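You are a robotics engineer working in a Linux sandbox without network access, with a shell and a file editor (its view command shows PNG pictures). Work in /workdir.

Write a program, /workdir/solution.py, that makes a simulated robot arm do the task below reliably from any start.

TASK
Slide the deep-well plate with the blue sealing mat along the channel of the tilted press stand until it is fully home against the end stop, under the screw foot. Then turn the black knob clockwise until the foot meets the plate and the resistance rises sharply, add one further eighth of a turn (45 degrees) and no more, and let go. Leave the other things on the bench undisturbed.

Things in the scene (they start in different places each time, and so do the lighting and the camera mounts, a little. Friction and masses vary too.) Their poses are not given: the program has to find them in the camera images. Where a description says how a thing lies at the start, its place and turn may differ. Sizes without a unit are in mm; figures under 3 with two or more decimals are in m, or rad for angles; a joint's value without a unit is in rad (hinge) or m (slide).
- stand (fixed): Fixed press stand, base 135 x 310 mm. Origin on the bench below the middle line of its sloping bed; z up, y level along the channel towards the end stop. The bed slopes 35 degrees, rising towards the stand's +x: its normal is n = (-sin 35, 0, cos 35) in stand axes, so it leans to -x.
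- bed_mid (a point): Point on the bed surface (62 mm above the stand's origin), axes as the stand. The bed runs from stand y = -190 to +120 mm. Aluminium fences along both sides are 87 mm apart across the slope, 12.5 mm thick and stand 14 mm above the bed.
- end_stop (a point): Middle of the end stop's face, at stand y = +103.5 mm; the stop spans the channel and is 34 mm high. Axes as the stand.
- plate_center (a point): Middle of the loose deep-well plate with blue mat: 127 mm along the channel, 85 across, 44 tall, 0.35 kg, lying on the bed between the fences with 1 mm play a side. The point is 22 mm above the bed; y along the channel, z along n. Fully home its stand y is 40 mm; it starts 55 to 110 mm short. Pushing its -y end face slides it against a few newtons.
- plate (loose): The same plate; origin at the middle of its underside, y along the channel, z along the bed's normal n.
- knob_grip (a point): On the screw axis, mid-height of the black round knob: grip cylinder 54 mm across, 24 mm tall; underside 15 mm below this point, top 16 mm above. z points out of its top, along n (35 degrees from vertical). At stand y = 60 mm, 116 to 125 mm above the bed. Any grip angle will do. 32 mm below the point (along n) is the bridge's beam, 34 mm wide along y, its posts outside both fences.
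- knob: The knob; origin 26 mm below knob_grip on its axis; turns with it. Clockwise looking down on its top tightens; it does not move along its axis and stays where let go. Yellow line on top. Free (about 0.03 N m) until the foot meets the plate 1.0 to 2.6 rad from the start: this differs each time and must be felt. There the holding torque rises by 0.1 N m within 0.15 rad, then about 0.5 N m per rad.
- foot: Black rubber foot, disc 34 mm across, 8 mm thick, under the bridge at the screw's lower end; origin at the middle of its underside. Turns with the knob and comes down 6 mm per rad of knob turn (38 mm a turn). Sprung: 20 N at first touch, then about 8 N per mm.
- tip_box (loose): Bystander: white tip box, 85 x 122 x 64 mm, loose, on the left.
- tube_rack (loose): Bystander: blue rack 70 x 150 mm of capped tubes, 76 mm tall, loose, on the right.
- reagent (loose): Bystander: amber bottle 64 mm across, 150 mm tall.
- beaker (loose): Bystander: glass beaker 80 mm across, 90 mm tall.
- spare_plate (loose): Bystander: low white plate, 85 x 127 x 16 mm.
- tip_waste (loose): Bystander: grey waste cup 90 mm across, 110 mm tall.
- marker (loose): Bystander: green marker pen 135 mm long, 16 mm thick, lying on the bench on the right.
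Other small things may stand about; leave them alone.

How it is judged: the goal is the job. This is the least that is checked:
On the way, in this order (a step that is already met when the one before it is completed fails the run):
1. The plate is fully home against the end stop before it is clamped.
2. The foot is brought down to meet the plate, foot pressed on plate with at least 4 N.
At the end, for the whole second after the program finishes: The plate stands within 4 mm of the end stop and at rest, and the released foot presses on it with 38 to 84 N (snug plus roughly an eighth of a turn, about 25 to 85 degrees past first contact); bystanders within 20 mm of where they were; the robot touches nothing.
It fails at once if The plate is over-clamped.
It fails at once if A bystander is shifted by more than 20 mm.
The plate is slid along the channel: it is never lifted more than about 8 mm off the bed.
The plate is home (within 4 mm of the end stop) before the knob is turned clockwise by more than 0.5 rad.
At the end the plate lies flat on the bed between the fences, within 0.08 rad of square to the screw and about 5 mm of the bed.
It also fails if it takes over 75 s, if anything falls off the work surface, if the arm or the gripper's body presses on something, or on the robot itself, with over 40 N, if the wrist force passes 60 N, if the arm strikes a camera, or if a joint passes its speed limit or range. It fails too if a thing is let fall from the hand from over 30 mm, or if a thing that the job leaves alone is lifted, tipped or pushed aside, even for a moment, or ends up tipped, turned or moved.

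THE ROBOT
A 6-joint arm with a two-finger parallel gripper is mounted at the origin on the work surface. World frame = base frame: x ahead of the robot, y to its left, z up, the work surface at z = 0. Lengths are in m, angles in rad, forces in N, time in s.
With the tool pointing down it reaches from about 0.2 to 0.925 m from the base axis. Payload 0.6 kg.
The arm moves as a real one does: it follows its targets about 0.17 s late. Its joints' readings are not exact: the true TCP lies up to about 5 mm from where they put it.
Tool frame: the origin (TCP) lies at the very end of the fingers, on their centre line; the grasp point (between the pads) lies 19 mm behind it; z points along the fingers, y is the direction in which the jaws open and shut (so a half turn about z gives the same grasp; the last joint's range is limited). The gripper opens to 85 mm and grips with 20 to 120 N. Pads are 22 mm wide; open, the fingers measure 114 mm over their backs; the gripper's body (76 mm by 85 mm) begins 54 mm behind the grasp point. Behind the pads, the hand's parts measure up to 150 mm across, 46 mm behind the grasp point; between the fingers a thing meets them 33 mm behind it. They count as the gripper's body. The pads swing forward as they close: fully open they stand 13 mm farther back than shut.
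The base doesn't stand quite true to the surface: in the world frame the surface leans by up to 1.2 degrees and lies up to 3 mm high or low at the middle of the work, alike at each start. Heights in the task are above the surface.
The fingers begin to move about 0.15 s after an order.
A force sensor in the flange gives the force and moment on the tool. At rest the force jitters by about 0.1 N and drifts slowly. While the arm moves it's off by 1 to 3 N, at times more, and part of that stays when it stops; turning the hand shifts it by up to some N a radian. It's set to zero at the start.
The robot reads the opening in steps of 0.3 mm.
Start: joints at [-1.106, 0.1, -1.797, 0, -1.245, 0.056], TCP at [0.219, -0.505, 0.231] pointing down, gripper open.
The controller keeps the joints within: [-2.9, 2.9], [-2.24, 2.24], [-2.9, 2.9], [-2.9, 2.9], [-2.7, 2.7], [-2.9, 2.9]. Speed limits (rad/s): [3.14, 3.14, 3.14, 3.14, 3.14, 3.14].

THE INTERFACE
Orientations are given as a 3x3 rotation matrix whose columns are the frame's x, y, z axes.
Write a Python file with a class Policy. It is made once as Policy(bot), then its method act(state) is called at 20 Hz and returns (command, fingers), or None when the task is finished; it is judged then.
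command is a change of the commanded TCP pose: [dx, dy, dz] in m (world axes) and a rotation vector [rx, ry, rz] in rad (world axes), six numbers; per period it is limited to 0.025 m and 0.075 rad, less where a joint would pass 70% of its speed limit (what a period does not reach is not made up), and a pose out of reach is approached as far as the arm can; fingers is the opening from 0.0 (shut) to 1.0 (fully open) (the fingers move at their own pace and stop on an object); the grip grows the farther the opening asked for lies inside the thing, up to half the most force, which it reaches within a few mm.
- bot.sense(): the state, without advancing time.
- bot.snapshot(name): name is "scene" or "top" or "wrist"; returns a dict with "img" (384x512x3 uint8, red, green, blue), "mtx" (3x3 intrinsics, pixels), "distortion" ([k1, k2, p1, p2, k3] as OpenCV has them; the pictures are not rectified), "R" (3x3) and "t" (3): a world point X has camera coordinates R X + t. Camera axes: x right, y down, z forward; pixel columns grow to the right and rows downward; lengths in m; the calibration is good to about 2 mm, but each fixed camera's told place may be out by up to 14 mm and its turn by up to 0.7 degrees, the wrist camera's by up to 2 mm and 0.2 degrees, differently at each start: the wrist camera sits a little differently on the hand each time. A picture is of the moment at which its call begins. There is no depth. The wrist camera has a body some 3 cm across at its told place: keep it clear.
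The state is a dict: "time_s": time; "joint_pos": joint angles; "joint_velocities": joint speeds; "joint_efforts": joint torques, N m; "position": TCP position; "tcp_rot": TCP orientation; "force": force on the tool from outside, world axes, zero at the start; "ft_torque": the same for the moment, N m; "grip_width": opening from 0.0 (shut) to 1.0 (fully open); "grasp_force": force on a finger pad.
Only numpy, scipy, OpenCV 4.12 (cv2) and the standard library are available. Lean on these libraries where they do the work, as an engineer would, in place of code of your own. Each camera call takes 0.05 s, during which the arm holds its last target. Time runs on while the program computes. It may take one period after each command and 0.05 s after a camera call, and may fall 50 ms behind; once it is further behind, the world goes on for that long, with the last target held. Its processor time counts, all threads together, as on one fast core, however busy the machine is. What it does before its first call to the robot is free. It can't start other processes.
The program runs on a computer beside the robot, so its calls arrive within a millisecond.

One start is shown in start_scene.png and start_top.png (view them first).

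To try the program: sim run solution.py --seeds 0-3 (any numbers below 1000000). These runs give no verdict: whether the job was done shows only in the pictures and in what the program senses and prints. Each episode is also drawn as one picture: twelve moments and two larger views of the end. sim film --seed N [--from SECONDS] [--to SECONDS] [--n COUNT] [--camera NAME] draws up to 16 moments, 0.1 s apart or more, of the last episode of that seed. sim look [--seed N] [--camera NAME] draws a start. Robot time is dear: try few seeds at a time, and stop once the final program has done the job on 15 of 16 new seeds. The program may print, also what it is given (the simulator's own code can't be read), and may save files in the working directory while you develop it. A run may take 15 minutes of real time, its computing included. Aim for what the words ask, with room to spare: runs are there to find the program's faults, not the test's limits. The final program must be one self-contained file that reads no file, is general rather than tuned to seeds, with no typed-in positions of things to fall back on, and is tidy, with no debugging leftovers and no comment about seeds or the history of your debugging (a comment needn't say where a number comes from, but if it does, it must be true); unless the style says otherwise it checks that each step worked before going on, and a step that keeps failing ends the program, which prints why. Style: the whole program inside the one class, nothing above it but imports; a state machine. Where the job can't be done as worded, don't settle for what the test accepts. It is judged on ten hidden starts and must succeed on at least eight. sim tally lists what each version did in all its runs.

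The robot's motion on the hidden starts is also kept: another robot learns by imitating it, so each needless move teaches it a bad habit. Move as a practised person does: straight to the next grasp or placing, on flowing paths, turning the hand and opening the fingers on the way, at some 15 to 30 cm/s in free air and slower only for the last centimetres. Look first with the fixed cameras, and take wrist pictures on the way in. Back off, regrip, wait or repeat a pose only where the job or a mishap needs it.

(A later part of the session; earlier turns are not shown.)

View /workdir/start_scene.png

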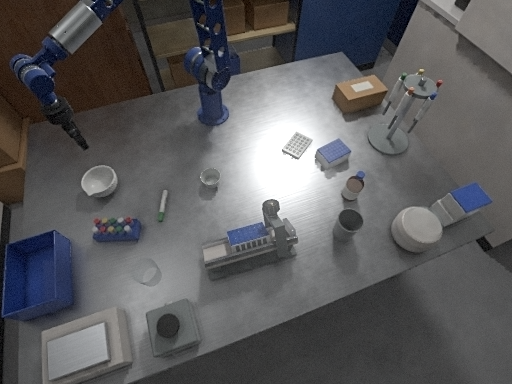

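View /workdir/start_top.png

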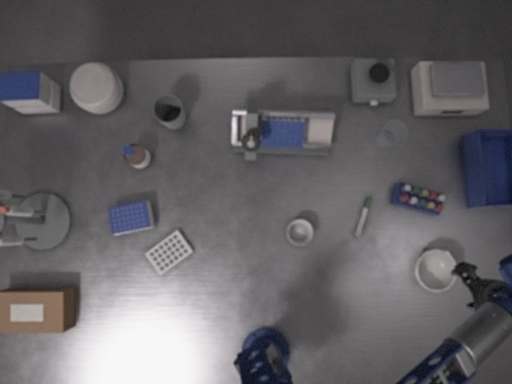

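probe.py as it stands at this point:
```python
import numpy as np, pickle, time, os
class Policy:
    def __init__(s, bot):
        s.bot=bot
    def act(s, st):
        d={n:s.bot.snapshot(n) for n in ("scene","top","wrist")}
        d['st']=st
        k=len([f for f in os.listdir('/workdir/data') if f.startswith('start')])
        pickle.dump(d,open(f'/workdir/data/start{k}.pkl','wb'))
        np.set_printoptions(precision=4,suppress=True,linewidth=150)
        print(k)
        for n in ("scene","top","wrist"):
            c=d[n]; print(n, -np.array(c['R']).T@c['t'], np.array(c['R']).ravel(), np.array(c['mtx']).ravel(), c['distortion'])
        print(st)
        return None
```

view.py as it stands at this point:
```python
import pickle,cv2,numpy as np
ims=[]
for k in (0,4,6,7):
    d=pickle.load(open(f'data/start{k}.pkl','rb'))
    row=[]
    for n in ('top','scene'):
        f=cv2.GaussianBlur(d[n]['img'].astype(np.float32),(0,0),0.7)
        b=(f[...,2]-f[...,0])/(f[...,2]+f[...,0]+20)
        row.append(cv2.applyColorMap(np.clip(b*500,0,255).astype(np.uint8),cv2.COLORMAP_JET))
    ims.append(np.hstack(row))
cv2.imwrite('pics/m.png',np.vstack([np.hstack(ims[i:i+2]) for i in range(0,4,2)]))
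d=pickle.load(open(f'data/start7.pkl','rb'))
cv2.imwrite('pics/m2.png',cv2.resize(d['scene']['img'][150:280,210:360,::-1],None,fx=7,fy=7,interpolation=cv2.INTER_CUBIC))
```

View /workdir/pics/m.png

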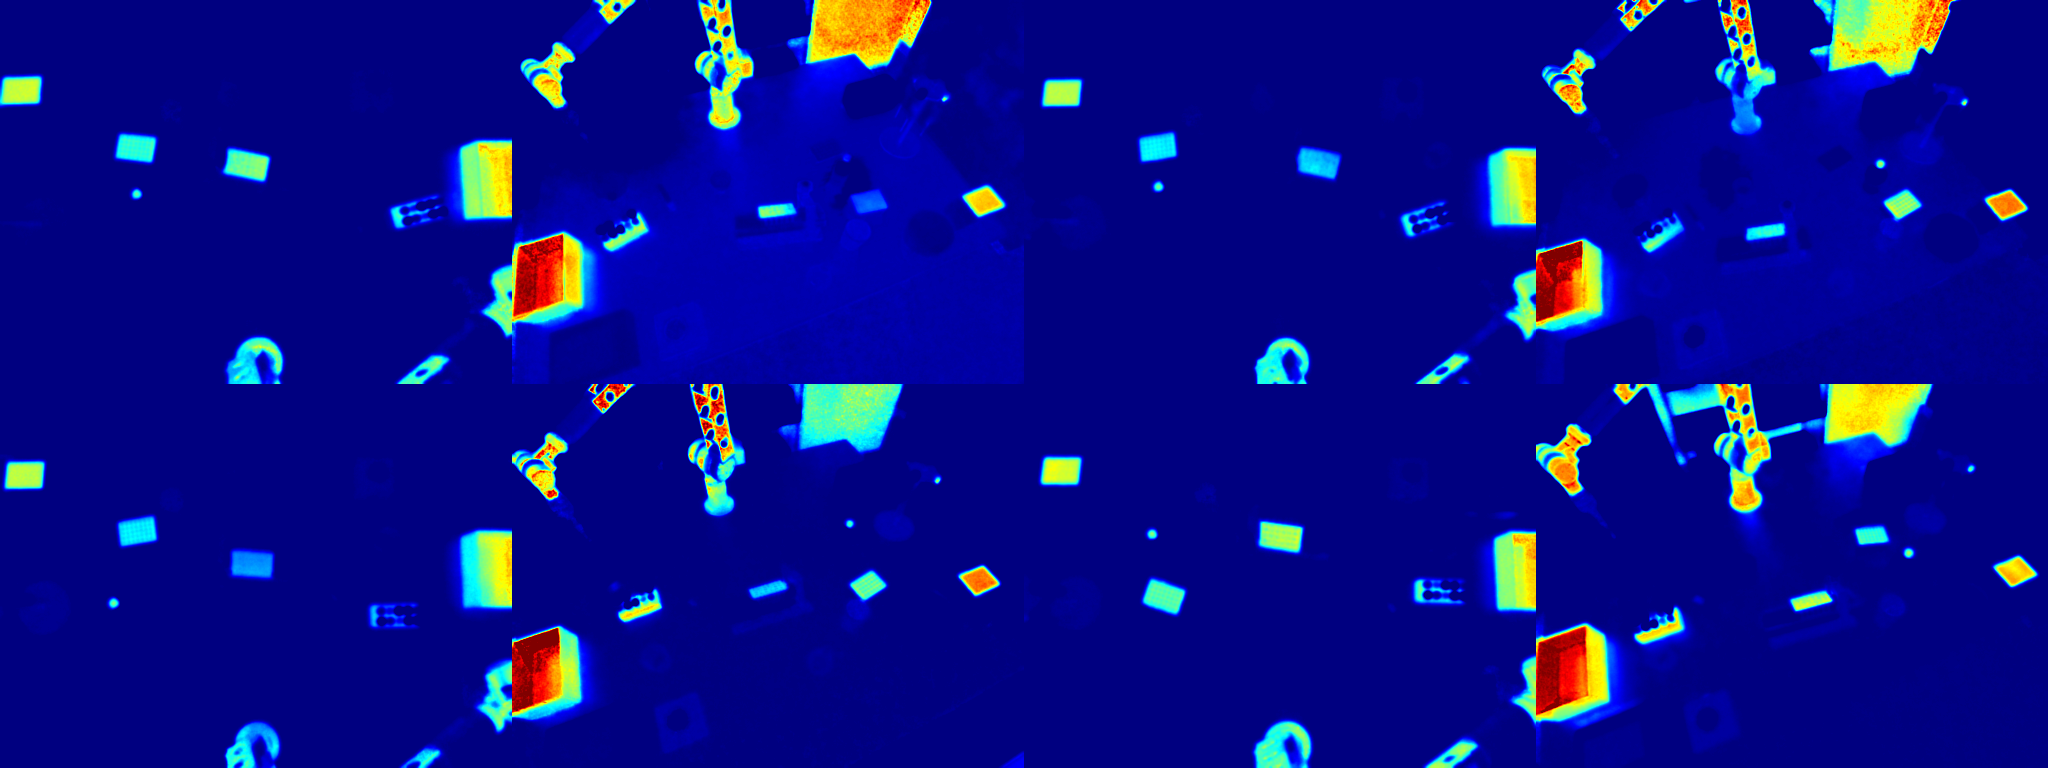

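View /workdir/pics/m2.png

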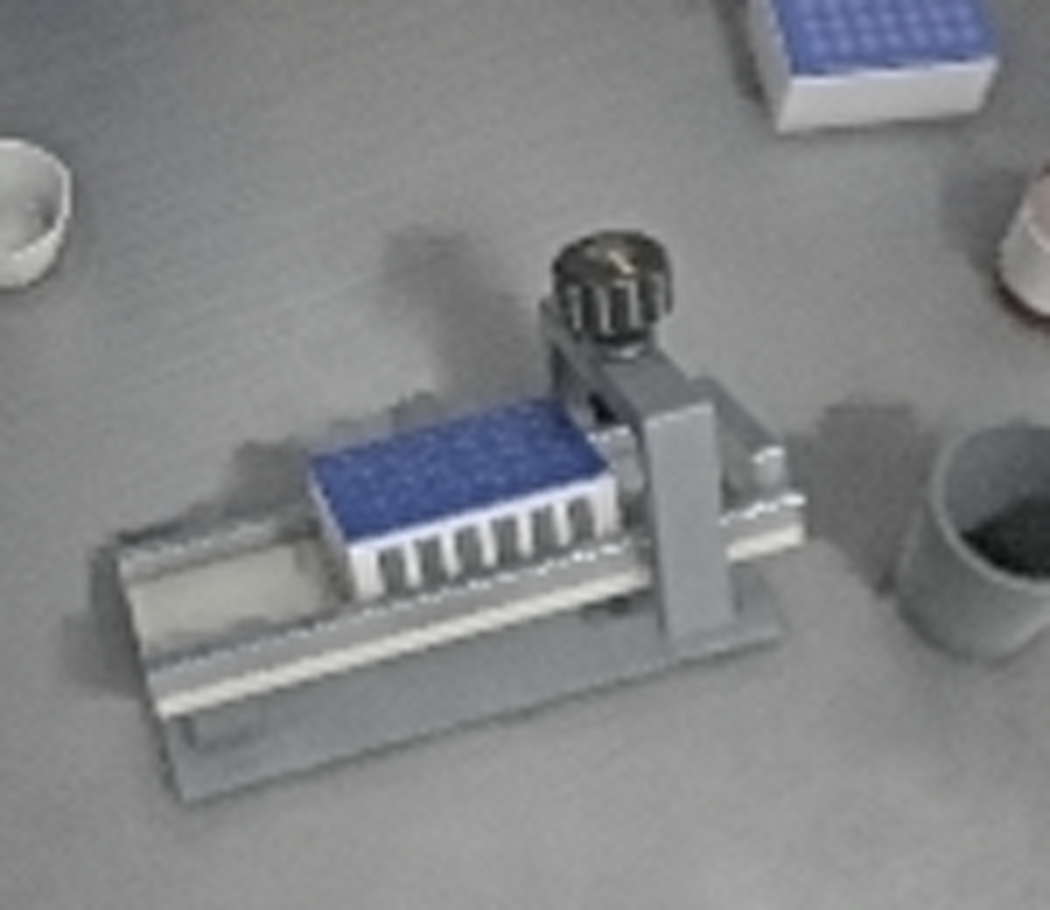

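```bash
cd /workdir; cat > fx.py <<'E'
import pickle,cv2,numpy as np,time
from scipy.optimize import least_squares
from scipy.spatial.transform import Rotation as Rot
np.set_printoptions(precision=4,suppress=True,linewidth=170)
SL=np.radians(35); H=0.062+0.044*np.cos(SL); HALF=np.array([0.0415,0.0625])
def axes(yaw): return Rot.from_euler('ZY',[yaw,-SL]).as_matrix()
def project(c,X): return cv2.projectPoints(np.asarray(X,float).reshape(-1,3),cv2.Rodrigues(np.array(c['R']))[0],np.array(c['t']),np.array(c['mtx']),np.array(c['distortion']))[0][:,0]
def rays(c,px):
    u=cv2.undistortPoints(np.asarray(px,float).reshape(-1,1,2),np.array(c['mtx']),np.array(c['distortion']))[:,0]
    return -np.array(c['R']).T@c['t'], np.c_[u,np.ones(len(u))]@np.array(c['R'])
def patches(c):
    f=cv2.GaussianBlur(c['img'].astype(np.float32),(0,0),0.8)
    b=f[...,2]-0.5*(f[...,0]+f[...,1]); b-=np.median(b[::4,::4])
    n,lab,st,_=cv2.connectedComponentsWithStats((b>18).astype(np.uint8))
    out=[]
    for i in range(1,n):
        x,y,w,h,a=st[i]
        if a<150 or a>4000: continue
        sl=np.s_[max(y-3,0):y+h+3,max(x-3,0):x+w+3]
        lv=np.median(b[sl][lab[sl]==i])
        big=cv2.resize(b[sl],None,fx=3,fy=3,interpolation=cv2.INTER_LINEAR)
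        cs=cv2.findContours((big>0.55*lv).astype(np.uint8),cv2.RETR_EXTERNAL,cv2.CHAIN_APPROX_NONE)[0]
        k=max(cs,key=cv2.contourArea)[:,0]
        out.append((lv,(k[::max(1,len(k)//60)]-1)/3+[sl[1].start,sl[0].start]))
    return out
def onplane(o,d,p,A):
    return ((o+d*(((p-o)@A[:,2])/(d@A[:,2]))[:,None]-p)@A)[:,:2]
def fit(c,k,yaw0):
    o,d=rays(c,k); P=o+d*((H-o[2])/d[:,2])[:,None]
    def res(q):
        uv=onplane(o,d,np.array([q[0],q[1],H]),axes(q[2]))
        return (np.abs(uv)-HALF).max(1)
    r=least_squares(res,[*P.mean(0)[:2],yaw0],x_scale=[1,1,15],max_nfev=15)
    uv=onplane(o,d,np.array([*r.x[:2],H]),axes(r.x[2]))
    return r.x,np.sqrt(np.mean(r.fun**2)),np.array(cv2.minAreaRect(uv.astype(np.float32))[1])
if __name__=='__main__':
  for k in range(10):
    d=pickle.load(open(f'data/start{k}.pkl','rb'))
    print(k)
    for n in ('top','scene'):
        t=time.time()
        for lv,c in patches(d[n]):
            q,e,s=fit(d[n],c,0)
            if e<0.008: print('  ',n,round(float(lv)),q,round(e*1000,1),s)
        #print(time.time()-t)
E
python3 fx.py
```

```text
0
   top 44 [ 0.8545  0.7529 -0.0109] 6.1 [0.0852 0.1554]
   top 37 [ 0.6593  0.3721 -0.1559] 3.8 [0.0849 0.1264]
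   top 37 [ 0.6026  0.0321 -0.2282] 1.8 [0.1265 0.0869]
   scene 37 [ 0.5798  0.035  -0.2018] 5.7 [0.129  0.1009]
1
   top 49 [ 0.8275  0.7679 -0.0238] 4.9 [0.0853 0.1502]
   top 44 [0.5598 0.1161 0.1959] 1.7 [0.087  0.1267]
   top 47 [0.4325 0.4135 0.4053] 3.8 [0.0848 0.1228]
   scene 48 [0.5775 0.0975 0.2206] 2.0 [0.1278 0.0895]
2
   top 43 [ 0.8553  0.7585 -0.0046] 4.9 [0.149  0.0856]
   top 35 [0.6447 0.3882 0.3328] 4.8 [0.0788 0.1194]
   top 34 [ 0.6527 -0.1107 -0.2103] 1.5 [0.0868 0.1242]
   scene 47 [ 0.6371 -0.1    -0.2015] 2.3 [0.0903 0.1283]
3
   top 35 [ 0.8374  0.7415 -0.032 ] 4.6 [0.0875 0.1477]
   top 30 [ 0.6702 -0.0906  0.0125] 2.4 [0.0846 0.1217]
   top 35 [0.4795 0.3944 0.1059] 4.4 [0.088  0.1232]
   scene 49 [ 0.6703 -0.078   0.0223] 2.4 [0.0906 0.1267]
4
   top 42 [ 0.8323  0.7408 -0.025 ] 4.5 [0.0842 0.1451]
   top 35 [0.6495 0.4096 0.0981] 4.6 [0.0791 0.1246]
   top 30 [ 0.6002 -0.088  -0.198 ] 2.3 [0.1241 0.0846]
   top 22 [-0.0026 -0.4525  0.6133] 7.3 [0.0817 0.153 ]
   scene 36 [ 0.5997 -0.0891 -0.1832] 2.7 [0.0915 0.1309]
5
   top 48 [ 0.8412  0.7416 -0.042 ] 4.7 [0.0855 0.1491]
   top 41 [0.6538 0.4025 0.1377] 4.3 [0.0795 0.1237]
   top 43 [ 0.589   0.0495 -0.0972] 1.5 [0.126  0.0846]
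   scene 50 [ 0.5889  0.046  -0.0877] 3.8 [0.0935 0.1309]
6
   top 40 [0.8267 0.7454 0.0004] 4.7 [0.1453 0.086 ]
   top 34 [0.648  0.3678 0.1253] 4.2 [0.0809 0.1234]
   top 25 [ 0.553   0.0161 -0.0512] 1.4 [0.0883 0.1269]
   scene 30 [ 0.5601  0.0229 -0.0376] 2.4 [0.1318 0.091 ]
7
   top 52 [ 0.8324  0.7493 -0.0063] 4.8 [0.0854 0.1484]
   top 37 [ 0.6331  0.0314 -0.1204] 1.3 [0.086  0.1264]
   top 43 [ 0.4395  0.3758 -0.2492] 5.9 [0.1236 0.0974]
   scene 48 [ 0.6258  0.0419 -0.1137] 3.4 [0.0932 0.1307]
8
   top 31 [ 0.8445  0.7424 -0.0267] 4.4 [0.084  0.1462]
   top 26 [ 0.5877  0.3965 -0.3112] 4.7 [0.1244 0.0926]
   top 30 [ 0.5868 -0.0058  0.1173] 0.8 [0.0841 0.126 ]
   scene 37 [ 0.6017 -0.0048  0.1167] 1.4 [0.0865 0.1278]
9
   top 42 [ 0.856   0.7535 -0.0147] 4.8 [0.0846 0.1486]
   top 36 [ 0.5926 -0.0667  0.0864] 2.2 [0.0849 0.1273]
   top 32 [0.4676 0.3841 0.0073] 4.5 [0.1224 0.0912]
   scene 44 [ 0.5724 -0.0656  0.1015] 3.0 [0.0917 0.1302]
```

```bash
cd /workdir; (sed '/^if __name__/,$d' fx.py; cat <<'E'
import os
class Policy:
    def __init__(s,bot):
        s.bot=bot; s.g=None; s.log=[]; s.pics=[]
    def act(s,st):
        s.st=st; s.log.append(dict(st,cmd=getattr(s,'p',st['position']).copy()))
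        if s.g is None: s.g=s.run()
        r=next(s.g,None)
        if r is None:
            k=len([f for f in os.listdir('/workdir/data') if f.startswith('fly')])
            pickle.dump(dict(log=s.log,pics=s.pics,q=s.q),open(f'/workdir/data/fly{k}.pkl','wb'))
        return r
    def go(s,p,R,f):
        d=np.r_[p-s.p,(R*s.R.inv()).as_rotvec()]; s.p=p; s.R=R
        return d,f
    def run(s):
        top=s.bot.snapshot('top'); sc=s.bot.snapshot('scene')
        a=[fit(top,c,0) for _,c in patches(top)]; b=[fit(sc,c,0) for _,c in patches(sc)]
        e,q=min(((x[1]+y[1]+0.05*np.linalg.norm((x[0]-y[0])[:2]),(x[0]+y[0])/2) for x in a for y in b),key=lambda z:z[0])
        s.q=q; print(q); A=axes(q[2]); M=np.array([q[0],q[1],H])
        s.p=s.st['position'].copy(); s.R=Rot.from_matrix(s.st['tcp_rot'])
        Rk=Rot.from_matrix(np.c_[A[:,1],A[:,0],-A[:,2]]); Rp=Rk*Rot.from_rotvec([0,np.radians(20),0])
        P3=M+A@[0,-0.11,0.0]
        def move(C,R1,T,f,every):
            R0=s.R; rv=(R1*R0.inv()).as_rotvec(); n=int(T*20)
            for i in range(1,n+1):
                u=i/n; u=u*u*(3-2*u)
                p=(1-u)**3*C[0]+3*u*(1-u)**2*C[1]+3*u*u*(1-u)*C[2]+u**3*C[3]
                if i%every==0 and i>n*0.4: s.pics.append(dict(s.bot.snapshot('wrist'),st=s.bot.sense()))
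                yield s.go(p,Rot.from_rotvec(rv*min(1,u*1.0))*R0,f)
        yield from move([s.p,s.p+[0.1,0.05,0.02],P3+A@[0,-0.07,0.13],P3],Rp,3.2,0,5)
        for i in range(12): yield np.zeros(6),0
        s.pics.append(dict(s.bot.snapshot('wrist'),st=s.bot.sense()))
        P=M+A@[0,0.07,0.15]
        yield from move([s.p,s.p+A@[0,0,0.1],P+A@[0,-0.1,0],P],Rk,2.0,1,8)
        for i in range(12): yield np.zeros(6),1
        s.pics.append(dict(s.bot.snapshot('wrist'),st=s.bot.sense()))
        R0=s.R;n=80
        for i in range(1,n+1):
            yield s.go(s.p,R0*Rot.from_rotvec([0,0,3.4*i/n]),1)
        for i in range(12): yield np.zeros(6),1
E
) > probe2.py; sim run probe2.py --seeds 0-1; cat > view.py <<'E'
import pickle,cv2,numpy as np,sys
d=pickle.load(open(f'data/{sys.argv[1]}.pkl','rb'))
ims=[p['img'].copy() for p in d['pics']]
for im,p in zip(ims,d['pics']): cv2.putText(im,'%.2f'%p['st']['time_s'],(5,20),0,0.6,(255,255,0),1)
while len(ims)%4: ims.append(ims[0]*0)
cv2.imwrite('pics/m.png',np.vstack([np.hstack(ims[i:i+4]) for i in range(0,len(ims),4)])[...,::-1])
E
python3 view.py fly0
```

View /workdir/pics/m.png

```text
seed 0: ran (13.0 s)
  peaks (forces smoothed over 0.04 s; joint_speed as a share of its limit): {'wrist_N': 0.86, 'joint_speed': 0.59}
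  printed:
    [ 0.5912  0.0339 -0.2153]
seed 1: ran (13.0 s)
  peaks (forces smoothed over 0.04 s; joint_speed as a share of its limit): {'wrist_N': 0.96, 'joint_speed': 0.47}
  printed:
    [0.5687 0.1067 0.208 ]
seed 0 drawn, picture: /workdir/pics/film_12_0.png
seed 1 drawn, picture: /workdir/pics/film_12_1.png
2 run
```

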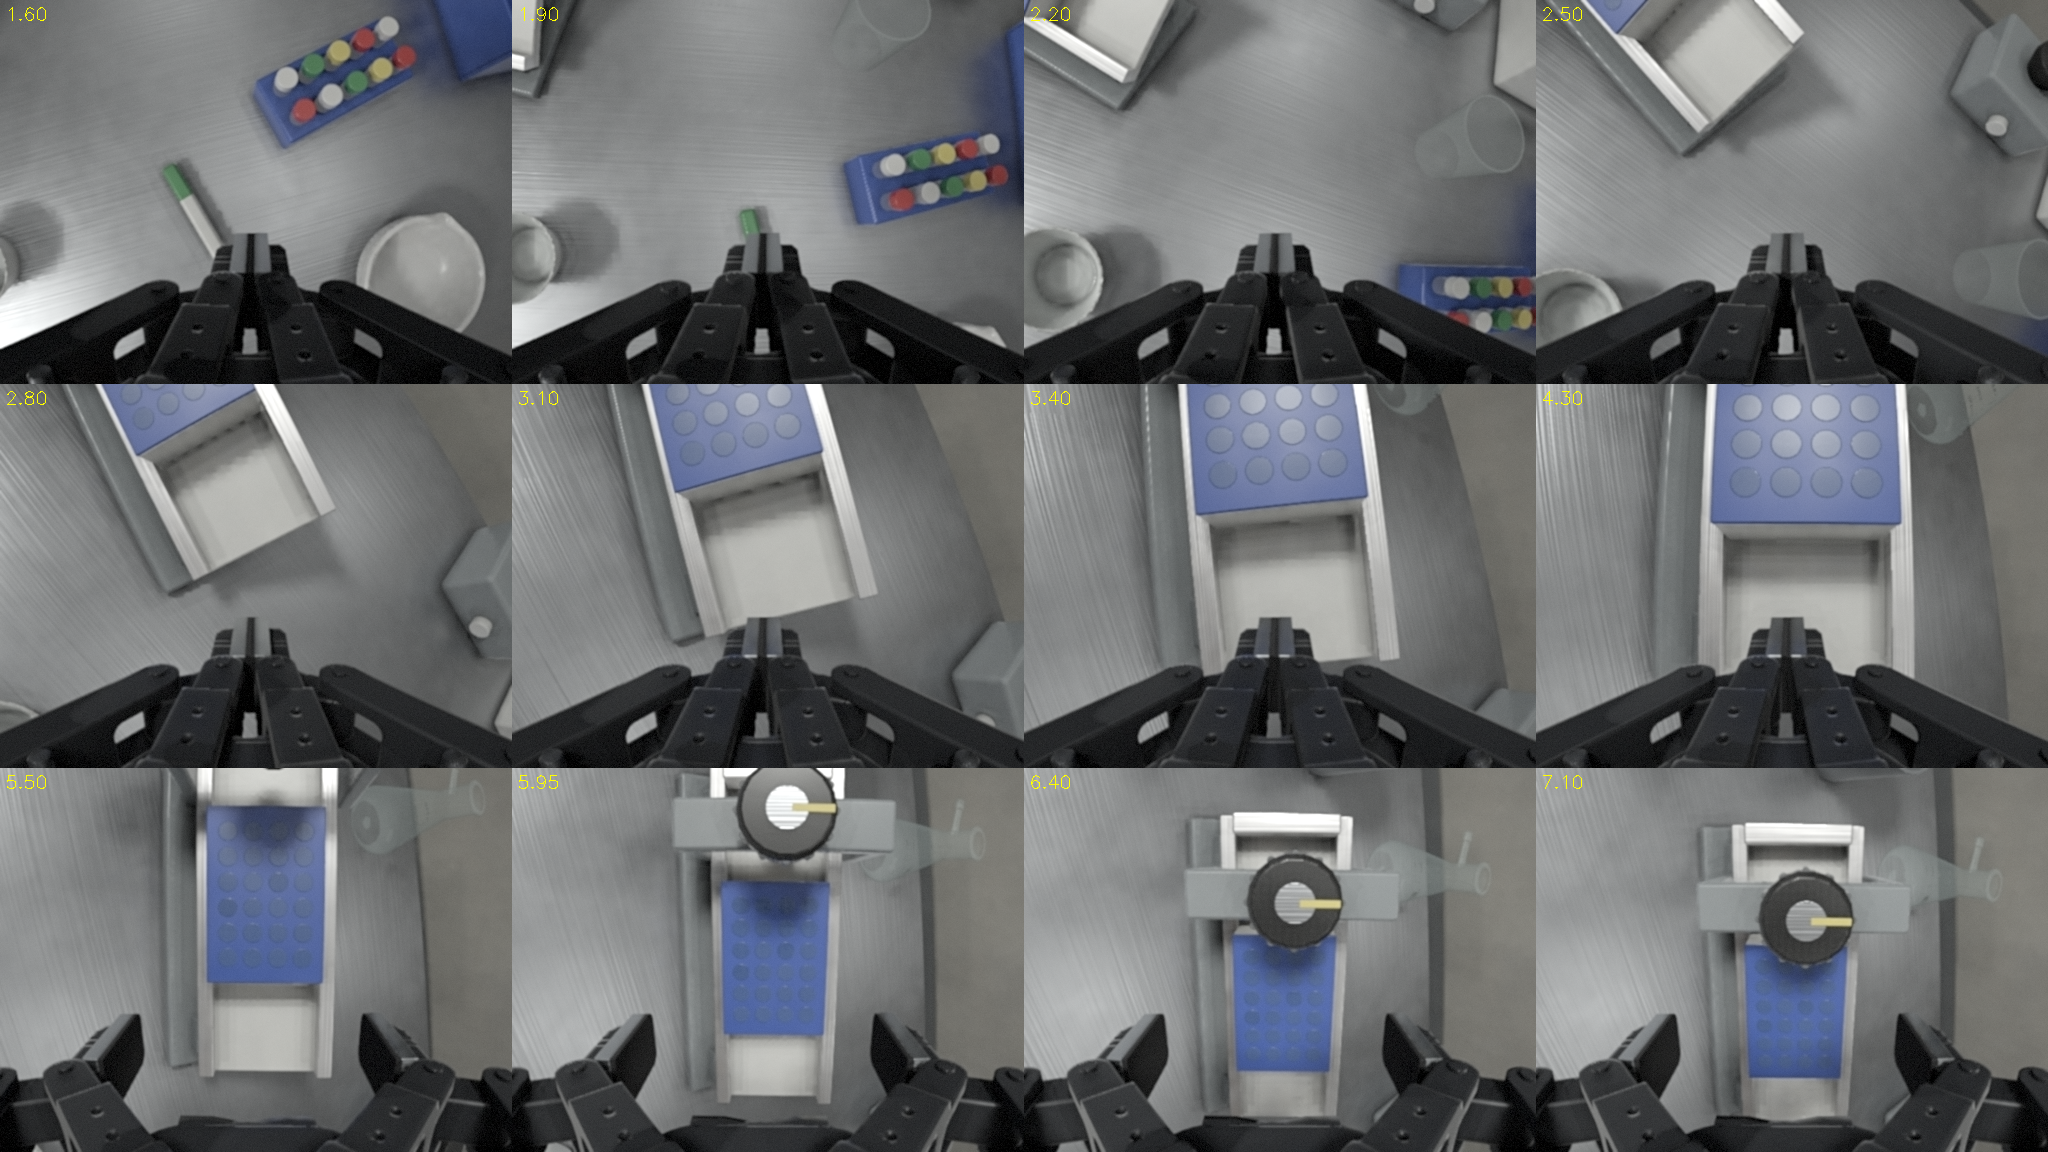

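```bash
cd /workdir; python3 -c "import matplotlib" ; cat > lg.py <<'E'
import pickle,numpy as np,sys
np.set_printoptions(precision=3,suppress=True,linewidth=200)
d=pickle.load(open(f'data/{sys.argv[1]}.pkl','rb'))
for s in d['log'][::4]:
    R=s['tcp_rot']
    print('%.2f'%s['time_s'],s['joint_pos'],((s['position']-s['cmd'])*1000).round(1),(s['force']@R).round(1),s['ft_torque']@R,round(s['grip_width'],2))
E
python3 lg.py fly0; python3 lg.py fly1 | tail -28
```

View /workdir/pics/film_12_0.png

```text
0.00 [-1.106  0.1   -1.797  0.    -1.245  0.056] [0. 0. 0.] [0. 0. 0.] [ 0.001  0.    -0.001] 1.0
0.30 [-1.105  0.099 -1.797  0.    -1.243  0.052] [-2.9 -2.1 -0. ] [0.1 0.6 0. ] [-0.028  0.02  -0.005] 0.93
0.50 [-1.096  0.087 -1.808  0.003 -1.228  0.018] [-7.7 -5.3 -0.9] [-0.2  1.   0.2] [-0.042 -0.011  0.006] 0.6
0.70 [-1.074  0.06  -1.834  0.01  -1.197 -0.052] [-12.3 -10.   -1.1] [-1.1  2.5  0.5] [-0.095 -0.068 -0.016] 0.24
0.90 [-1.04   0.019 -1.875  0.023 -1.15  -0.154] [-16.7 -16.7  -0.2] [-1.8  3.3  0.8] [-0.102 -0.123 -0.017] 0.0
1.10 [-0.991 -0.038 -1.934  0.044 -1.09  -0.28 ] [-20.6 -24.4   1.4] [-3.3  3.8  1.2] [-0.148 -0.224 -0.013] 0.0
1.30 [-0.925 -0.104 -2.005  0.073 -1.02  -0.422] [-23.8 -31.9   3.6] [-6.   5.3  1.1] [-0.161 -0.336 -0.047] 0.0
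1.50 [-0.839 -0.172 -2.083  0.109 -0.942 -0.575] [-26.  -37.9   6.3] [-7.7  4.1  1. ] [-0.137 -0.465 -0.053] 0.0
1.75 [-0.728 -0.237 -2.166  0.154 -0.85  -0.747] [-24.3 -36.9   8.5] [-10.5   4.6   1.1] [-0.124 -0.612 -0.087] 0.0
2.00 [-0.607 -0.273 -2.235  0.208 -0.751 -0.924] [-22.1 -33.3   9.6] [-13.1   4.6   0. ] [-0.017 -0.731 -0.113] 0.0
2.25 [-0.491 -0.272 -2.282  0.282 -0.646 -1.13 ] [-18.  -27.1  10.8] [-14.2   2.8  -0.4] [ 0.135 -0.757 -0.134] 0.0
2.45 [-0.418 -0.244 -2.299  0.362 -0.573 -1.326] [-21.5 -30.7  15.8] [-16.1   0.8  -0.9] [ 0.188 -0.825 -0.151] 0.0
2.70 [-0.353 -0.184 -2.301  0.503 -0.502 -1.616] [-18.4 -22.2  14.7] [-17.4  -1.   -1.1] [ 0.318 -0.859 -0.163] 0.0
2.95 [-0.32  -0.108 -2.284  0.674 -0.466 -1.942] [-14.3 -14.   12.6] [-18.   -1.5  -2.7] [ 0.412 -0.871 -0.178] 0.0
3.20 [-0.311 -0.031 -2.257  0.832 -0.461 -2.245] [-9.5 -7.7  9.4] [-19.1  -3.5  -3.2] [ 0.509 -0.83  -0.18 ] 0.0
3.45 [-0.312  0.028 -2.233  0.94  -0.475 -2.466] [-5.1 -2.5  5.8] [-18.3  -4.4  -3.6] [ 0.552 -0.807 -0.178] 0.0
3.65 [-0.315  0.056 -2.221  0.982 -0.484 -2.563] [-2.5 -0.4  3.1] [-18.5  -5.3  -3.4] [ 0.594 -0.803 -0.197] 0.0
3.85 [-0.317  0.067 -2.215  0.996 -0.489 -2.598] [-0.4  0.5  0.7] [-18.5  -5.2  -3.7] [ 0.592 -0.812 -0.184] 0.0
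4.05 [-0.318  0.069 -2.214  0.998 -0.49  -2.603] [-0.1  0.2  0.4] [-18.5  -5.4  -3.6] [ 0.597 -0.81  -0.181] 0.0
4.25 [-0.318  0.069 -2.214  0.999 -0.49  -2.603] [-0.  -0.   0.1] [-18.1  -5.2  -3.7] [ 0.61  -0.794 -0.19 ] 0.0
4.50 [-0.318  0.066 -2.215  0.993 -0.489 -2.593] [ 4.1 -1.5 -5.8] [-18.5  -4.9  -3. ] [ 0.576 -0.801 -0.188] 0.07
4.70 [-0.303  0.027 -2.231  0.934 -0.482 -2.522] [  8.6  -4.6 -13.7] [-19.   -5.1  -3. ] [ 0.573 -0.826 -0.19 ] 0.42
4.90 [-0.265 -0.049 -2.259  0.807 -0.467 -2.362] [ 10.7  -9.5 -18.1] [-19.3  -4.7  -2.2] [ 0.565 -0.823 -0.19 ] 0.76
5.10 [-0.192 -0.143 -2.294  0.604 -0.45  -2.105] [  9.6 -15.8 -18.9] [-19.4  -6.3  -2. ] [ 0.57  -0.789 -0.202] 1.0
5.30 [-0.083 -0.233 -2.328  0.326 -0.443 -1.756] [  6.3 -22.1 -16.8] [-19.6  -5.   -0.9] [ 0.548 -0.769 -0.192] 1.0
5.55 [ 0.082 -0.304 -2.352 -0.044 -0.47  -1.293] [  1.6 -19.6  -8.7] [-18.7  -4.5  -2.3] [ 0.561 -0.709 -0.2  ] 1.0
5.75 [ 0.196 -0.315 -2.352 -0.256 -0.515 -1.009] [ -1.5 -26.7  -8.1] [-20.2  -5.1  -0.8] [ 0.578 -0.736 -0.204] 1.0
6.00 [ 0.339 -0.289 -2.326 -0.464 -0.592 -0.718] [ -2.4 -17.7  -2.4] [-18.5  -4.2  -0.2] [ 0.542 -0.66  -0.198] 1.0
6.20 [ 0.411 -0.257 -2.302 -0.549 -0.638 -0.585] [ -3.3 -16.8  -0.8] [-19.6  -4.9  -0.3] [ 0.551 -0.692 -0.193] 1.0
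6.45 [ 0.469 -0.219 -2.275 -0.606 -0.679 -0.489] [-1.  -4.3  0.1] [-19.1  -5.3   0.2] [ 0.552 -0.648 -0.197] 1.0
6.65 [ 0.478 -0.212 -2.269 -0.616 -0.686 -0.472] [-0.3 -0.8  0. ] [-19.7  -5.3   0.4] [ 0.554 -0.676 -0.191] 1.0
6.85 [ 0.479 -0.211 -2.269 -0.617 -0.687 -0.47 ] [-0.1 -0.5  0.1] [-19.6  -5.    0.3] [ 0.56  -0.671 -0.201] 1.0
7.05 [ 0.48  -0.21  -2.268 -0.617 -0.688 -0.469] [-0.  -0.3  0.1] [-19.8  -5.1   0.2] [ 0.557 -0.664 -0.191] 1.0
7.30 [ 0.48  -0.21  -2.268 -0.617 -0.688 -0.411] [-0.  -0.1  0. ] [-19.9  -4.5   0.6] [ 0.535 -0.708 -0.196] 1.0
7.50 [ 0.48  -0.21  -2.268 -0.617 -0.688 -0.259] [-0.  -0.1  0. ] [-19.2  -2.7   0.1] [ 0.456 -0.73  -0.179] 1.0
7.70 [ 0.48  -0.21  -2.268 -0.618 -0.688 -0.092] [-0.  -0.1  0. ] [-18.6  -1.5   0.5] [ 0.385 -0.764 -0.181] 1.0
7.90 [ 0.48  -0.21  -2.268 -0.618 -0.688  0.078] [-0. -0.  0.] [-17.3   0.1   0. ] [ 0.319 -0.792 -0.159] 1.0
8.10 [ 0.48  -0.21  -2.268 -0.618 -0.688  0.248] [-0. -0.  0.] [-15.9   1.8   0.1] [ 0.229 -0.813 -0.151] 1.0
8.30 [ 0.48  -0.21  -2.268 -0.618 -0.688  0.418] [-0.  -0.1  0. ] [-14.9   3.3   0.7] [ 0.128 -0.799 -0.128] 1.0
8.50 [ 0.48  -0.21  -2.268 -0.618 -0.688  0.588] [-0.  -0.1  0. ] [-13.2   3.7   0.5] [ 0.064 -0.781 -0.127] 1.0
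8.70 [ 0.48  -0.21  -2.268 -0.618 -0.688  0.758] [-0.  -0.1 -0. ] [-11.7   5.    0.3] [-0.021 -0.766 -0.107] 1.0
8.90 [ 0.48  -0.21  -2.268 -0.618 -0.688  0.928] [-0.  -0.1 -0. ] [-10.3   5.4   0.6] [-0.12  -0.719 -0.085] 1.0
9.10 [ 0.48  -0.21  -2.268 -0.618 -0.688  1.098] [-0.  -0.1 -0. ] [-8.4  5.   0.3] [-0.165 -0.666 -0.058] 1.0
9.30 [ 0.48  -0.21  -2.268 -0.618 -0.688  1.268] [-0.  -0.1 -0. ] [-6.3  5.1  0.7] [-0.226 -0.597 -0.063] 1.0
9.50 [ 0.48  -0.21  -2.268 -0.618 -0.688  1.438] [-0.  -0.1 -0. ] [-4.8  4.3  0.3] [-0.264 -0.497 -0.035] 1.0
9.70 [ 0.48  -0.21  -2.268 -0.618 -0.688  1.608] [-0.1 -0.1 -0. ] [-2.8  3.3  0.5] [-0.31  -0.414 -0.019] 1.0
9.90 [ 0.48  -0.21  -2.268 -0.618 -0.688  1.778] [-0.1 -0.1 -0. ] [-2.   2.4  0.1] [-0.314 -0.335 -0.02 ] 1.0
10.10 [ 0.48  -0.21  -2.268 -0.618 -0.688  1.948] [-0.  -0.1 -0. ] [0.1 0.4 0.3] [-0.302 -0.245 -0.005] 1.0
10.30 [ 0.48  -0.21  -2.268 -0.618 -0.688  2.118] [-0.  -0.1  0. ] [ 1.3 -1.   0.2] [-0.279 -0.161  0.002] 1.0
10.50 [ 0.48  -0.21  -2.268 -0.618 -0.688  2.288] [-0.  -0.1  0. ] [ 1.8 -2.8 -0. ] [-0.283 -0.087  0.028] 1.0
10.70 [ 0.48  -0.21  -2.268 -0.618 -0.688  2.458] [-0. -0.  0.] [ 2.2 -5.2  0.3] [-0.221 -0.033  0.008] 1.0
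10.90 [ 0.48  -0.21  -2.268 -0.618 -0.688  2.628] [ 0. -0.  0.] [ 2.2 -6.5  0.7] [-0.165  0.044  0.   ] 1.0
11.10 [ 0.48  -0.21  -2.268 -0.618 -0.688  2.797] [ 0.  -0.   0.1] [ 2.8 -7.9  0.7] [-0.126  0.121  0.003] 1.0
11.30 [ 0.472 -0.211 -2.264 -0.602 -0.688  2.884] [ 0.8 -1.9  1.2] [ 1.6 -8.9  0.1] [-0.059  0.133 -0.007] 1.0
11.50 [ 0.47  -0.213 -2.263 -0.598 -0.688  2.897] [ 0.9 -2.7  1.8] [ 1.1 -8.5  0.7] [-0.071  0.127 -0.031] 1.0
11.70 [ 0.469 -0.213 -2.263 -0.597 -0.688  2.899] [ 0.9 -2.9  2.1] [ 1.2 -8.8  0.6] [-0.065  0.124 -0.01 ] 1.0
6.20 [ 0.376 -0.384 -2.36  -0.124 -0.561 -1.329] [  3.7 -16.   -0.4] [13.8 -7.1 -2.9] [ 0.401  0.112 -0.184] 1.0
6.45 [ 0.459 -0.381 -2.365 -0.255 -0.572 -1.151] [ 0.6 -3.6  1.4] [13.2 -7.  -2.3] [ 0.385  0.138 -0.168] 1.0
6.65 [ 0.473 -0.377 -2.365 -0.278 -0.575 -1.117] [-0.1 -0.3  0.9] [13.2 -6.9 -2.6] [ 0.414  0.122 -0.164] 1.0
6.85 [ 0.474 -0.376 -2.365 -0.281 -0.575 -1.113] [ 0.  -0.4  0.2] [13.3 -6.8 -2.7] [ 0.405  0.113 -0.173] 1.0
7.05 [ 0.474 -0.375 -2.365 -0.282 -0.576 -1.112] [-0.  -0.3 -0.1] [12.9 -6.8 -2.4] [ 0.396  0.107 -0.171] 1.0
7.30 [ 0.475 -0.375 -2.365 -0.282 -0.576 -1.053] [-0.1 -0.2 -0.1] [12.3 -7.9 -2.5] [ 0.393  0.092 -0.199] 1.0
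7.50 [ 0.475 -0.375 -2.365 -0.282 -0.576 -0.902] [-0.1 -0.1 -0.1] [11.9 -7.8 -3.3] [ 0.401  0.041 -0.194] 1.0
7.70 [ 0.475 -0.375 -2.365 -0.282 -0.576 -0.735] [-0.1 -0.1 -0.1] [10.3 -8.7 -2.9] [ 0.39  -0.037 -0.2  ] 1.0
7.90 [ 0.475 -0.375 -2.365 -0.282 -0.576 -0.565] [-0.1 -0.1 -0.1] [ 9.3 -9.5 -2.9] [ 0.358 -0.099 -0.199] 1.0
8.10 [ 0.475 -0.375 -2.365 -0.282 -0.576 -0.395] [-0.1 -0.1 -0.1] [ 8.1 -9.9 -3.3] [ 0.328 -0.156 -0.184] 1.0
8.30 [ 0.475 -0.375 -2.365 -0.282 -0.576 -0.225] [-0.1 -0.1 -0.1] [  6.9 -10.1  -3.3] [ 0.277 -0.2   -0.195] 1.0
8.50 [ 0.475 -0.375 -2.365 -0.282 -0.576 -0.055] [-0.1 -0.1 -0.1] [ 5.5 -9.5 -2.5] [ 0.228 -0.25  -0.167] 1.0
8.70 [ 0.475 -0.375 -2.365 -0.282 -0.576  0.115] [-0.1 -0.1 -0.1] [ 3.7 -9.4 -2.6] [ 0.162 -0.278 -0.164] 1.0
8.90 [ 0.475 -0.375 -2.365 -0.282 -0.576  0.286] [-0.1 -0.1 -0.1] [ 2.2 -8.6 -2.8] [ 0.092 -0.31  -0.145] 1.0
9.10 [ 0.475 -0.375 -2.365 -0.282 -0.576  0.456] [-0.1 -0.1 -0.1] [ 1.2 -7.7 -2.8] [ 0.033 -0.314 -0.139] 1.0
9.30 [ 0.475 -0.375 -2.365 -0.282 -0.576  0.626] [-0.1 -0.1 -0.1] [ 1.  -7.4 -2.6] [-0.036 -0.33  -0.122] 1.0
9.50 [ 0.475 -0.375 -2.365 -0.282 -0.576  0.796] [-0.1 -0.1 -0.1] [-0.4 -5.9 -2.6] [-0.102 -0.316 -0.081] 1.0
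9.70 [ 0.475 -0.375 -2.365 -0.282 -0.576  0.966] [-0.1 -0.1 -0.1] [-0.5 -4.7 -3. ] [-0.171 -0.294 -0.072] 1.0
9.90 [ 0.475 -0.375 -2.365 -0.282 -0.576  1.136] [-0.1 -0.1 -0.1] [-1.3 -3.  -2.8] [-0.228 -0.258 -0.038] 1.0
10.10 [ 0.475 -0.375 -2.365 -0.282 -0.576  1.306] [-0.1 -0.1 -0.1] [-1.2 -2.  -2.4] [-0.286 -0.207 -0.012] 1.0
10.30 [ 0.475 -0.375 -2.365 -0.282 -0.576  1.476] [-0.1 -0.1 -0.1] [-0.5 -0.6 -2.4] [-0.329 -0.169  0.006] 1.0
10.50 [ 0.475 -0.375 -2.365 -0.282 -0.576  1.646] [-0.1 -0.1 -0.1] [-0.8  0.7 -2.5] [-0.361 -0.1    0.015] 1.0
10.70 [ 0.475 -0.375 -2.365 -0.282 -0.576  1.816] [-0.1 -0.1 -0.1] [-0.2  2.1 -3.2] [-0.386 -0.036  0.032] 1.0
10.90 [ 0.475 -0.375 -2.365 -0.282 -0.576  1.985] [-0.1 -0.1 -0.1] [ 0.2  3.  -3.1] [-0.415  0.037  0.056] 1.0
11.10 [ 0.475 -0.375 -2.365 -0.282 -0.576  2.155] [-0.1 -0.1 -0.1] [ 1.4  4.5 -3.1] [-0.408  0.09   0.074] 1.0
11.30 [ 0.475 -0.375 -2.365 -0.282 -0.576  2.267] [-0.1 -0.1 -0.1] [ 2.   5.2 -2.7] [-0.403  0.135  0.066] 1.0
11.50 [ 0.475 -0.375 -2.365 -0.282 -0.576  2.286] [-0.1 -0.1 -0.2] [ 2.2  4.9 -2.7] [-0.409  0.143  0.061] 1.0
11.70 [ 0.475 -0.375 -2.365 -0.282 -0.576  2.288] [-0.1 -0.1 -0.2] [ 2.5  4.9 -2.9] [-0.409  0.139  0.073] 1.0
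Traceback (most recent call last):
  File "<string>", line 1, in <module>
    import matplotlib
ModuleNotFoundError: No module named 'matplotlib'
```

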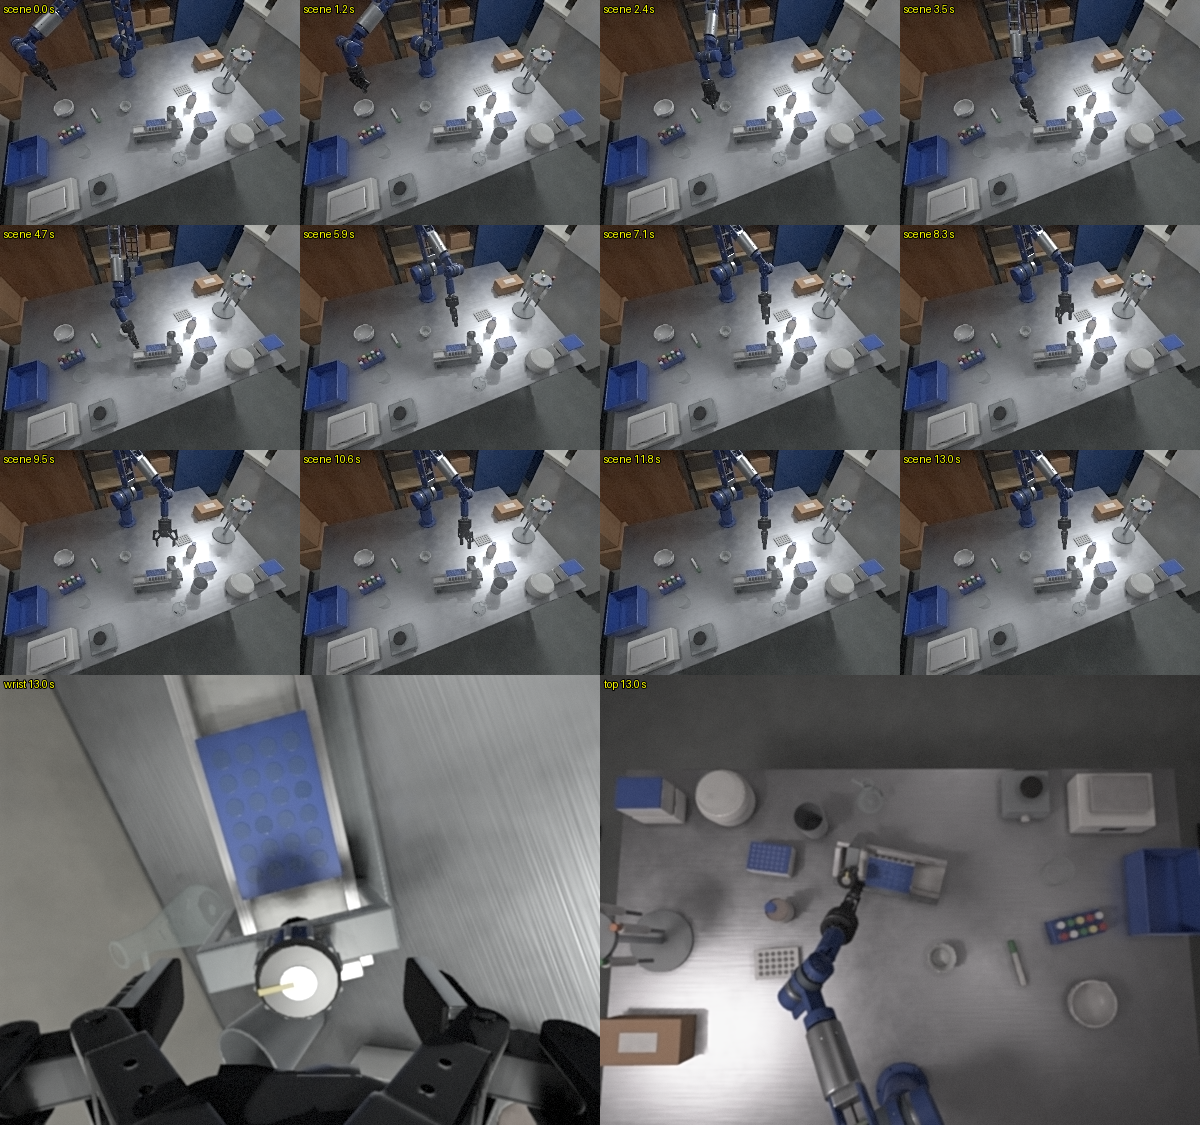

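```bash
cd /workdir; cat > ft.py <<'E'
import pickle,numpy as np,sys
from scipy.spatial.transform import Rotation as Rot
from scipy.optimize import least_squares
np.set_printoptions(precision=4,suppress=True,linewidth=200)
def sk(v): return np.array([[0,-v[2],v[1]],[v[2],0,-v[0]],[-v[1],v[0],0]])
for nm in ('fly0','fly1'):
    L=pickle.load(open(f'data/{nm}.pkl','rb'))['log']
    R=np.array([s['tcp_rot'] for s in L]);F=np.array([s['force'] for s in L]);T=np.array([s['ft_torque'] for s in L]);t=np.array([s['time_s'] for s in L])
    Q=np.array([s['joint_pos'] for s in L]);P=np.array([s['position'] for s in L])
    tr=t<7.1
    def fit(name,A,Y):
        x=np.linalg.lstsq(A.reshape(-1,A.shape[2]),Y.ravel(),rcond=None)[0]; e=np.einsum('ni,nij->nj',Y-A@x,R)
        x2=np.linalg.lstsq(A[tr].reshape(-1,A.shape[2]),Y[tr].ravel(),rcond=None)[0]; e2=np.einsum('ni,nij->nj',Y-A@x2,R)[~tr]
        print(name,x,'rms',e.std(0),'pred',e2.std(0),np.abs(e2).max(0)); return e
    I=np.tile(np.eye(3),(len(L),1,1)); g=np.array([0,0,-1.])
    fit('F',R-R[0],F); e=fit('F+c',np.concatenate([R,I],2),F)
    fit('T',R-R[0],T)
    G=-sk(g)@R
    e=fit('Tg',np.concatenate([R-R[0],G-G[0]],2),T)
    fit('Tgc',np.concatenate([R,I,G],2),T)
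    e=fit('TgF',np.concatenate([R-R[0],G-G[0],np.cross(R[:,:,2],F)[:,:,None]],2),T)
    print(e[::6,2])
    def fk(q,x):
        R1=Rot.from_euler('z',q[:,0]);R2=R1*Rot.from_euler('y',q[:,1]);R3=R2*Rot.from_euler('y',-q[:,2]);R4=R3*Rot.from_euler('z',x[7]*q[:,3]);R5=R4*Rot.from_euler('y',-q[:,4])
        return np.array([0,0,x[0]])+R1.apply([x[4],0,0])+R2.apply([0,0,x[1]])+R3.apply([x[5],0,x[2]])+R5.apply([0,0,x[3]])
    for sg in (1,-1):
        r=least_squares(lambda x:(fk(Q,np.r_[x,0,sg])-P).ravel(),[.2,.4,.4,.3,0,0]); print(sg,r.x,r.fun.std())
E
python3 ft.py
```

```text
F [-8.9166 -5.8995  0.6358] rms [0.4489 0.4869 0.4024] pred [0.392  0.3873 0.2915] [1.2206 1.2054 0.7248]
F+c [ -8.8026  -5.8423   1.3584  -2.388  -10.6134   1.2537] rms [0.4342 0.4496 0.3993] pred [0.3906 0.3808 0.2915] [1.2214 0.9827 0.8243]
T [ 0.383  -0.2644 -0.1347] rms [0.1376 0.0793 0.0921] pred [0.174  0.0881 0.0713] [0.4415 0.2332 0.319 ]
Tg [-0.0721 -0.1933 -0.0458  0.1169  0.2982  0.6368] rms [0.0206 0.0223 0.0594] pred [0.0128 0.0159 0.0877] [0.0466 0.0338 0.2512]
Tgc [ 0.1134 -0.1617  0.0115 -0.3657  0.0848 -0.0863  0.1621  0.0936  0.6153] rms [0.0142 0.0176 0.0399] pred [0.0125 0.012  0.0777] [0.0397 0.0276 0.2291]
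TgF [ 0.0362  0.0251 -0.0011  0.1776  0.0541  0.6732  0.0201] rms [0.0145 0.0133 0.0097] pred [0.0186 0.0134 0.0129] [0.0611 0.0303 0.0491]
[-0.0005 -0.0003 -0.0135 -0.0074 -0.0198 -0.0197 -0.0207 -0.0154 -0.0077 -0.0122  0.0064 -0.0029  0.0069  0.0012 -0.0018 -0.0095  0.0011 -0.0079  0.0029  0.0072  0.0125  0.0114  0.0055  0.0076
  0.0131  0.0183 -0.003   0.0089  0.0129 -0.0009  0.006   0.0086  0.0006 -0.0075 -0.0016 -0.0058 -0.0203]
1 [ 0.3899  0.4209  0.6593  0.3317 -0.1199  0.0176] 0.015244458203795157
-1 [-0.3884 -0.144  -0.0579 -0.3243  0.4601 -0.4892] 0.019203733473495587
F [ 6.7591 -1.8195 -4.7211] rms [0.4181 0.4315 0.5197] pred [0.3431 0.3439 0.3291] [0.9128 0.9313 1.1618]
F+c [ 6.7856 -1.797  -4.3648 -4.5936  5.3589 -4.3377] rms [0.4199 0.4188 0.519 ] pred [0.3494 0.36   0.3291] [0.9638 1.0516 1.1091]
T [ 0.2093 -0.0073 -0.0877] rms [0.1444 0.0996 0.0952] pred [0.1769 0.1042 0.1016] [0.4438 0.2172 0.1626]
Tg [ 0.2367  0.2396 -0.0151  0.2098 -0.2777  0.7544] rms [0.0127 0.0163 0.037 ] pred [0.0117 0.0079 0.0373] [0.0365 0.033  0.1306]
Tgc [ 0.1305  0.2247 -0.0274  0.0189 -0.0093  0.0246  0.1868 -0.1587  0.7254] rms [0.0105 0.0182 0.0232] pred [0.0067 0.0064 0.0195] [0.0172 0.0291 0.0823]
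TgF [ 0.1006  0.1016 -0.0445  0.1719 -0.1565  0.6719  0.0163] rms [0.0107 0.0162 0.0235] pred [0.0129 0.011  0.0212] [0.0428 0.0356 0.0609]
[-0.0039  0.0034  0.0032 -0.005  -0.037  -0.033  -0.038  -0.0238 -0.0069  0.0212  0.0383  0.034   0.0315  0.0487  0.0293  0.0163  0.0143 -0.0099 -0.0232 -0.029  -0.0236 -0.0271 -0.0542 -0.0389
 -0.0265 -0.0323  0.001   0.0004 -0.0073 -0.0183  0.0003 -0.0016  0.0101 -0.0001  0.0024 -0.0023 -0.0156]
1 [ 0.3005  0.4173  0.6265  0.2936 -0.1007 -0.0202] 0.015147433299895994
-1 [-0.2718 -0.1541  0.0412 -0.2896  0.3791 -0.4407] 0.017120786895049662
```

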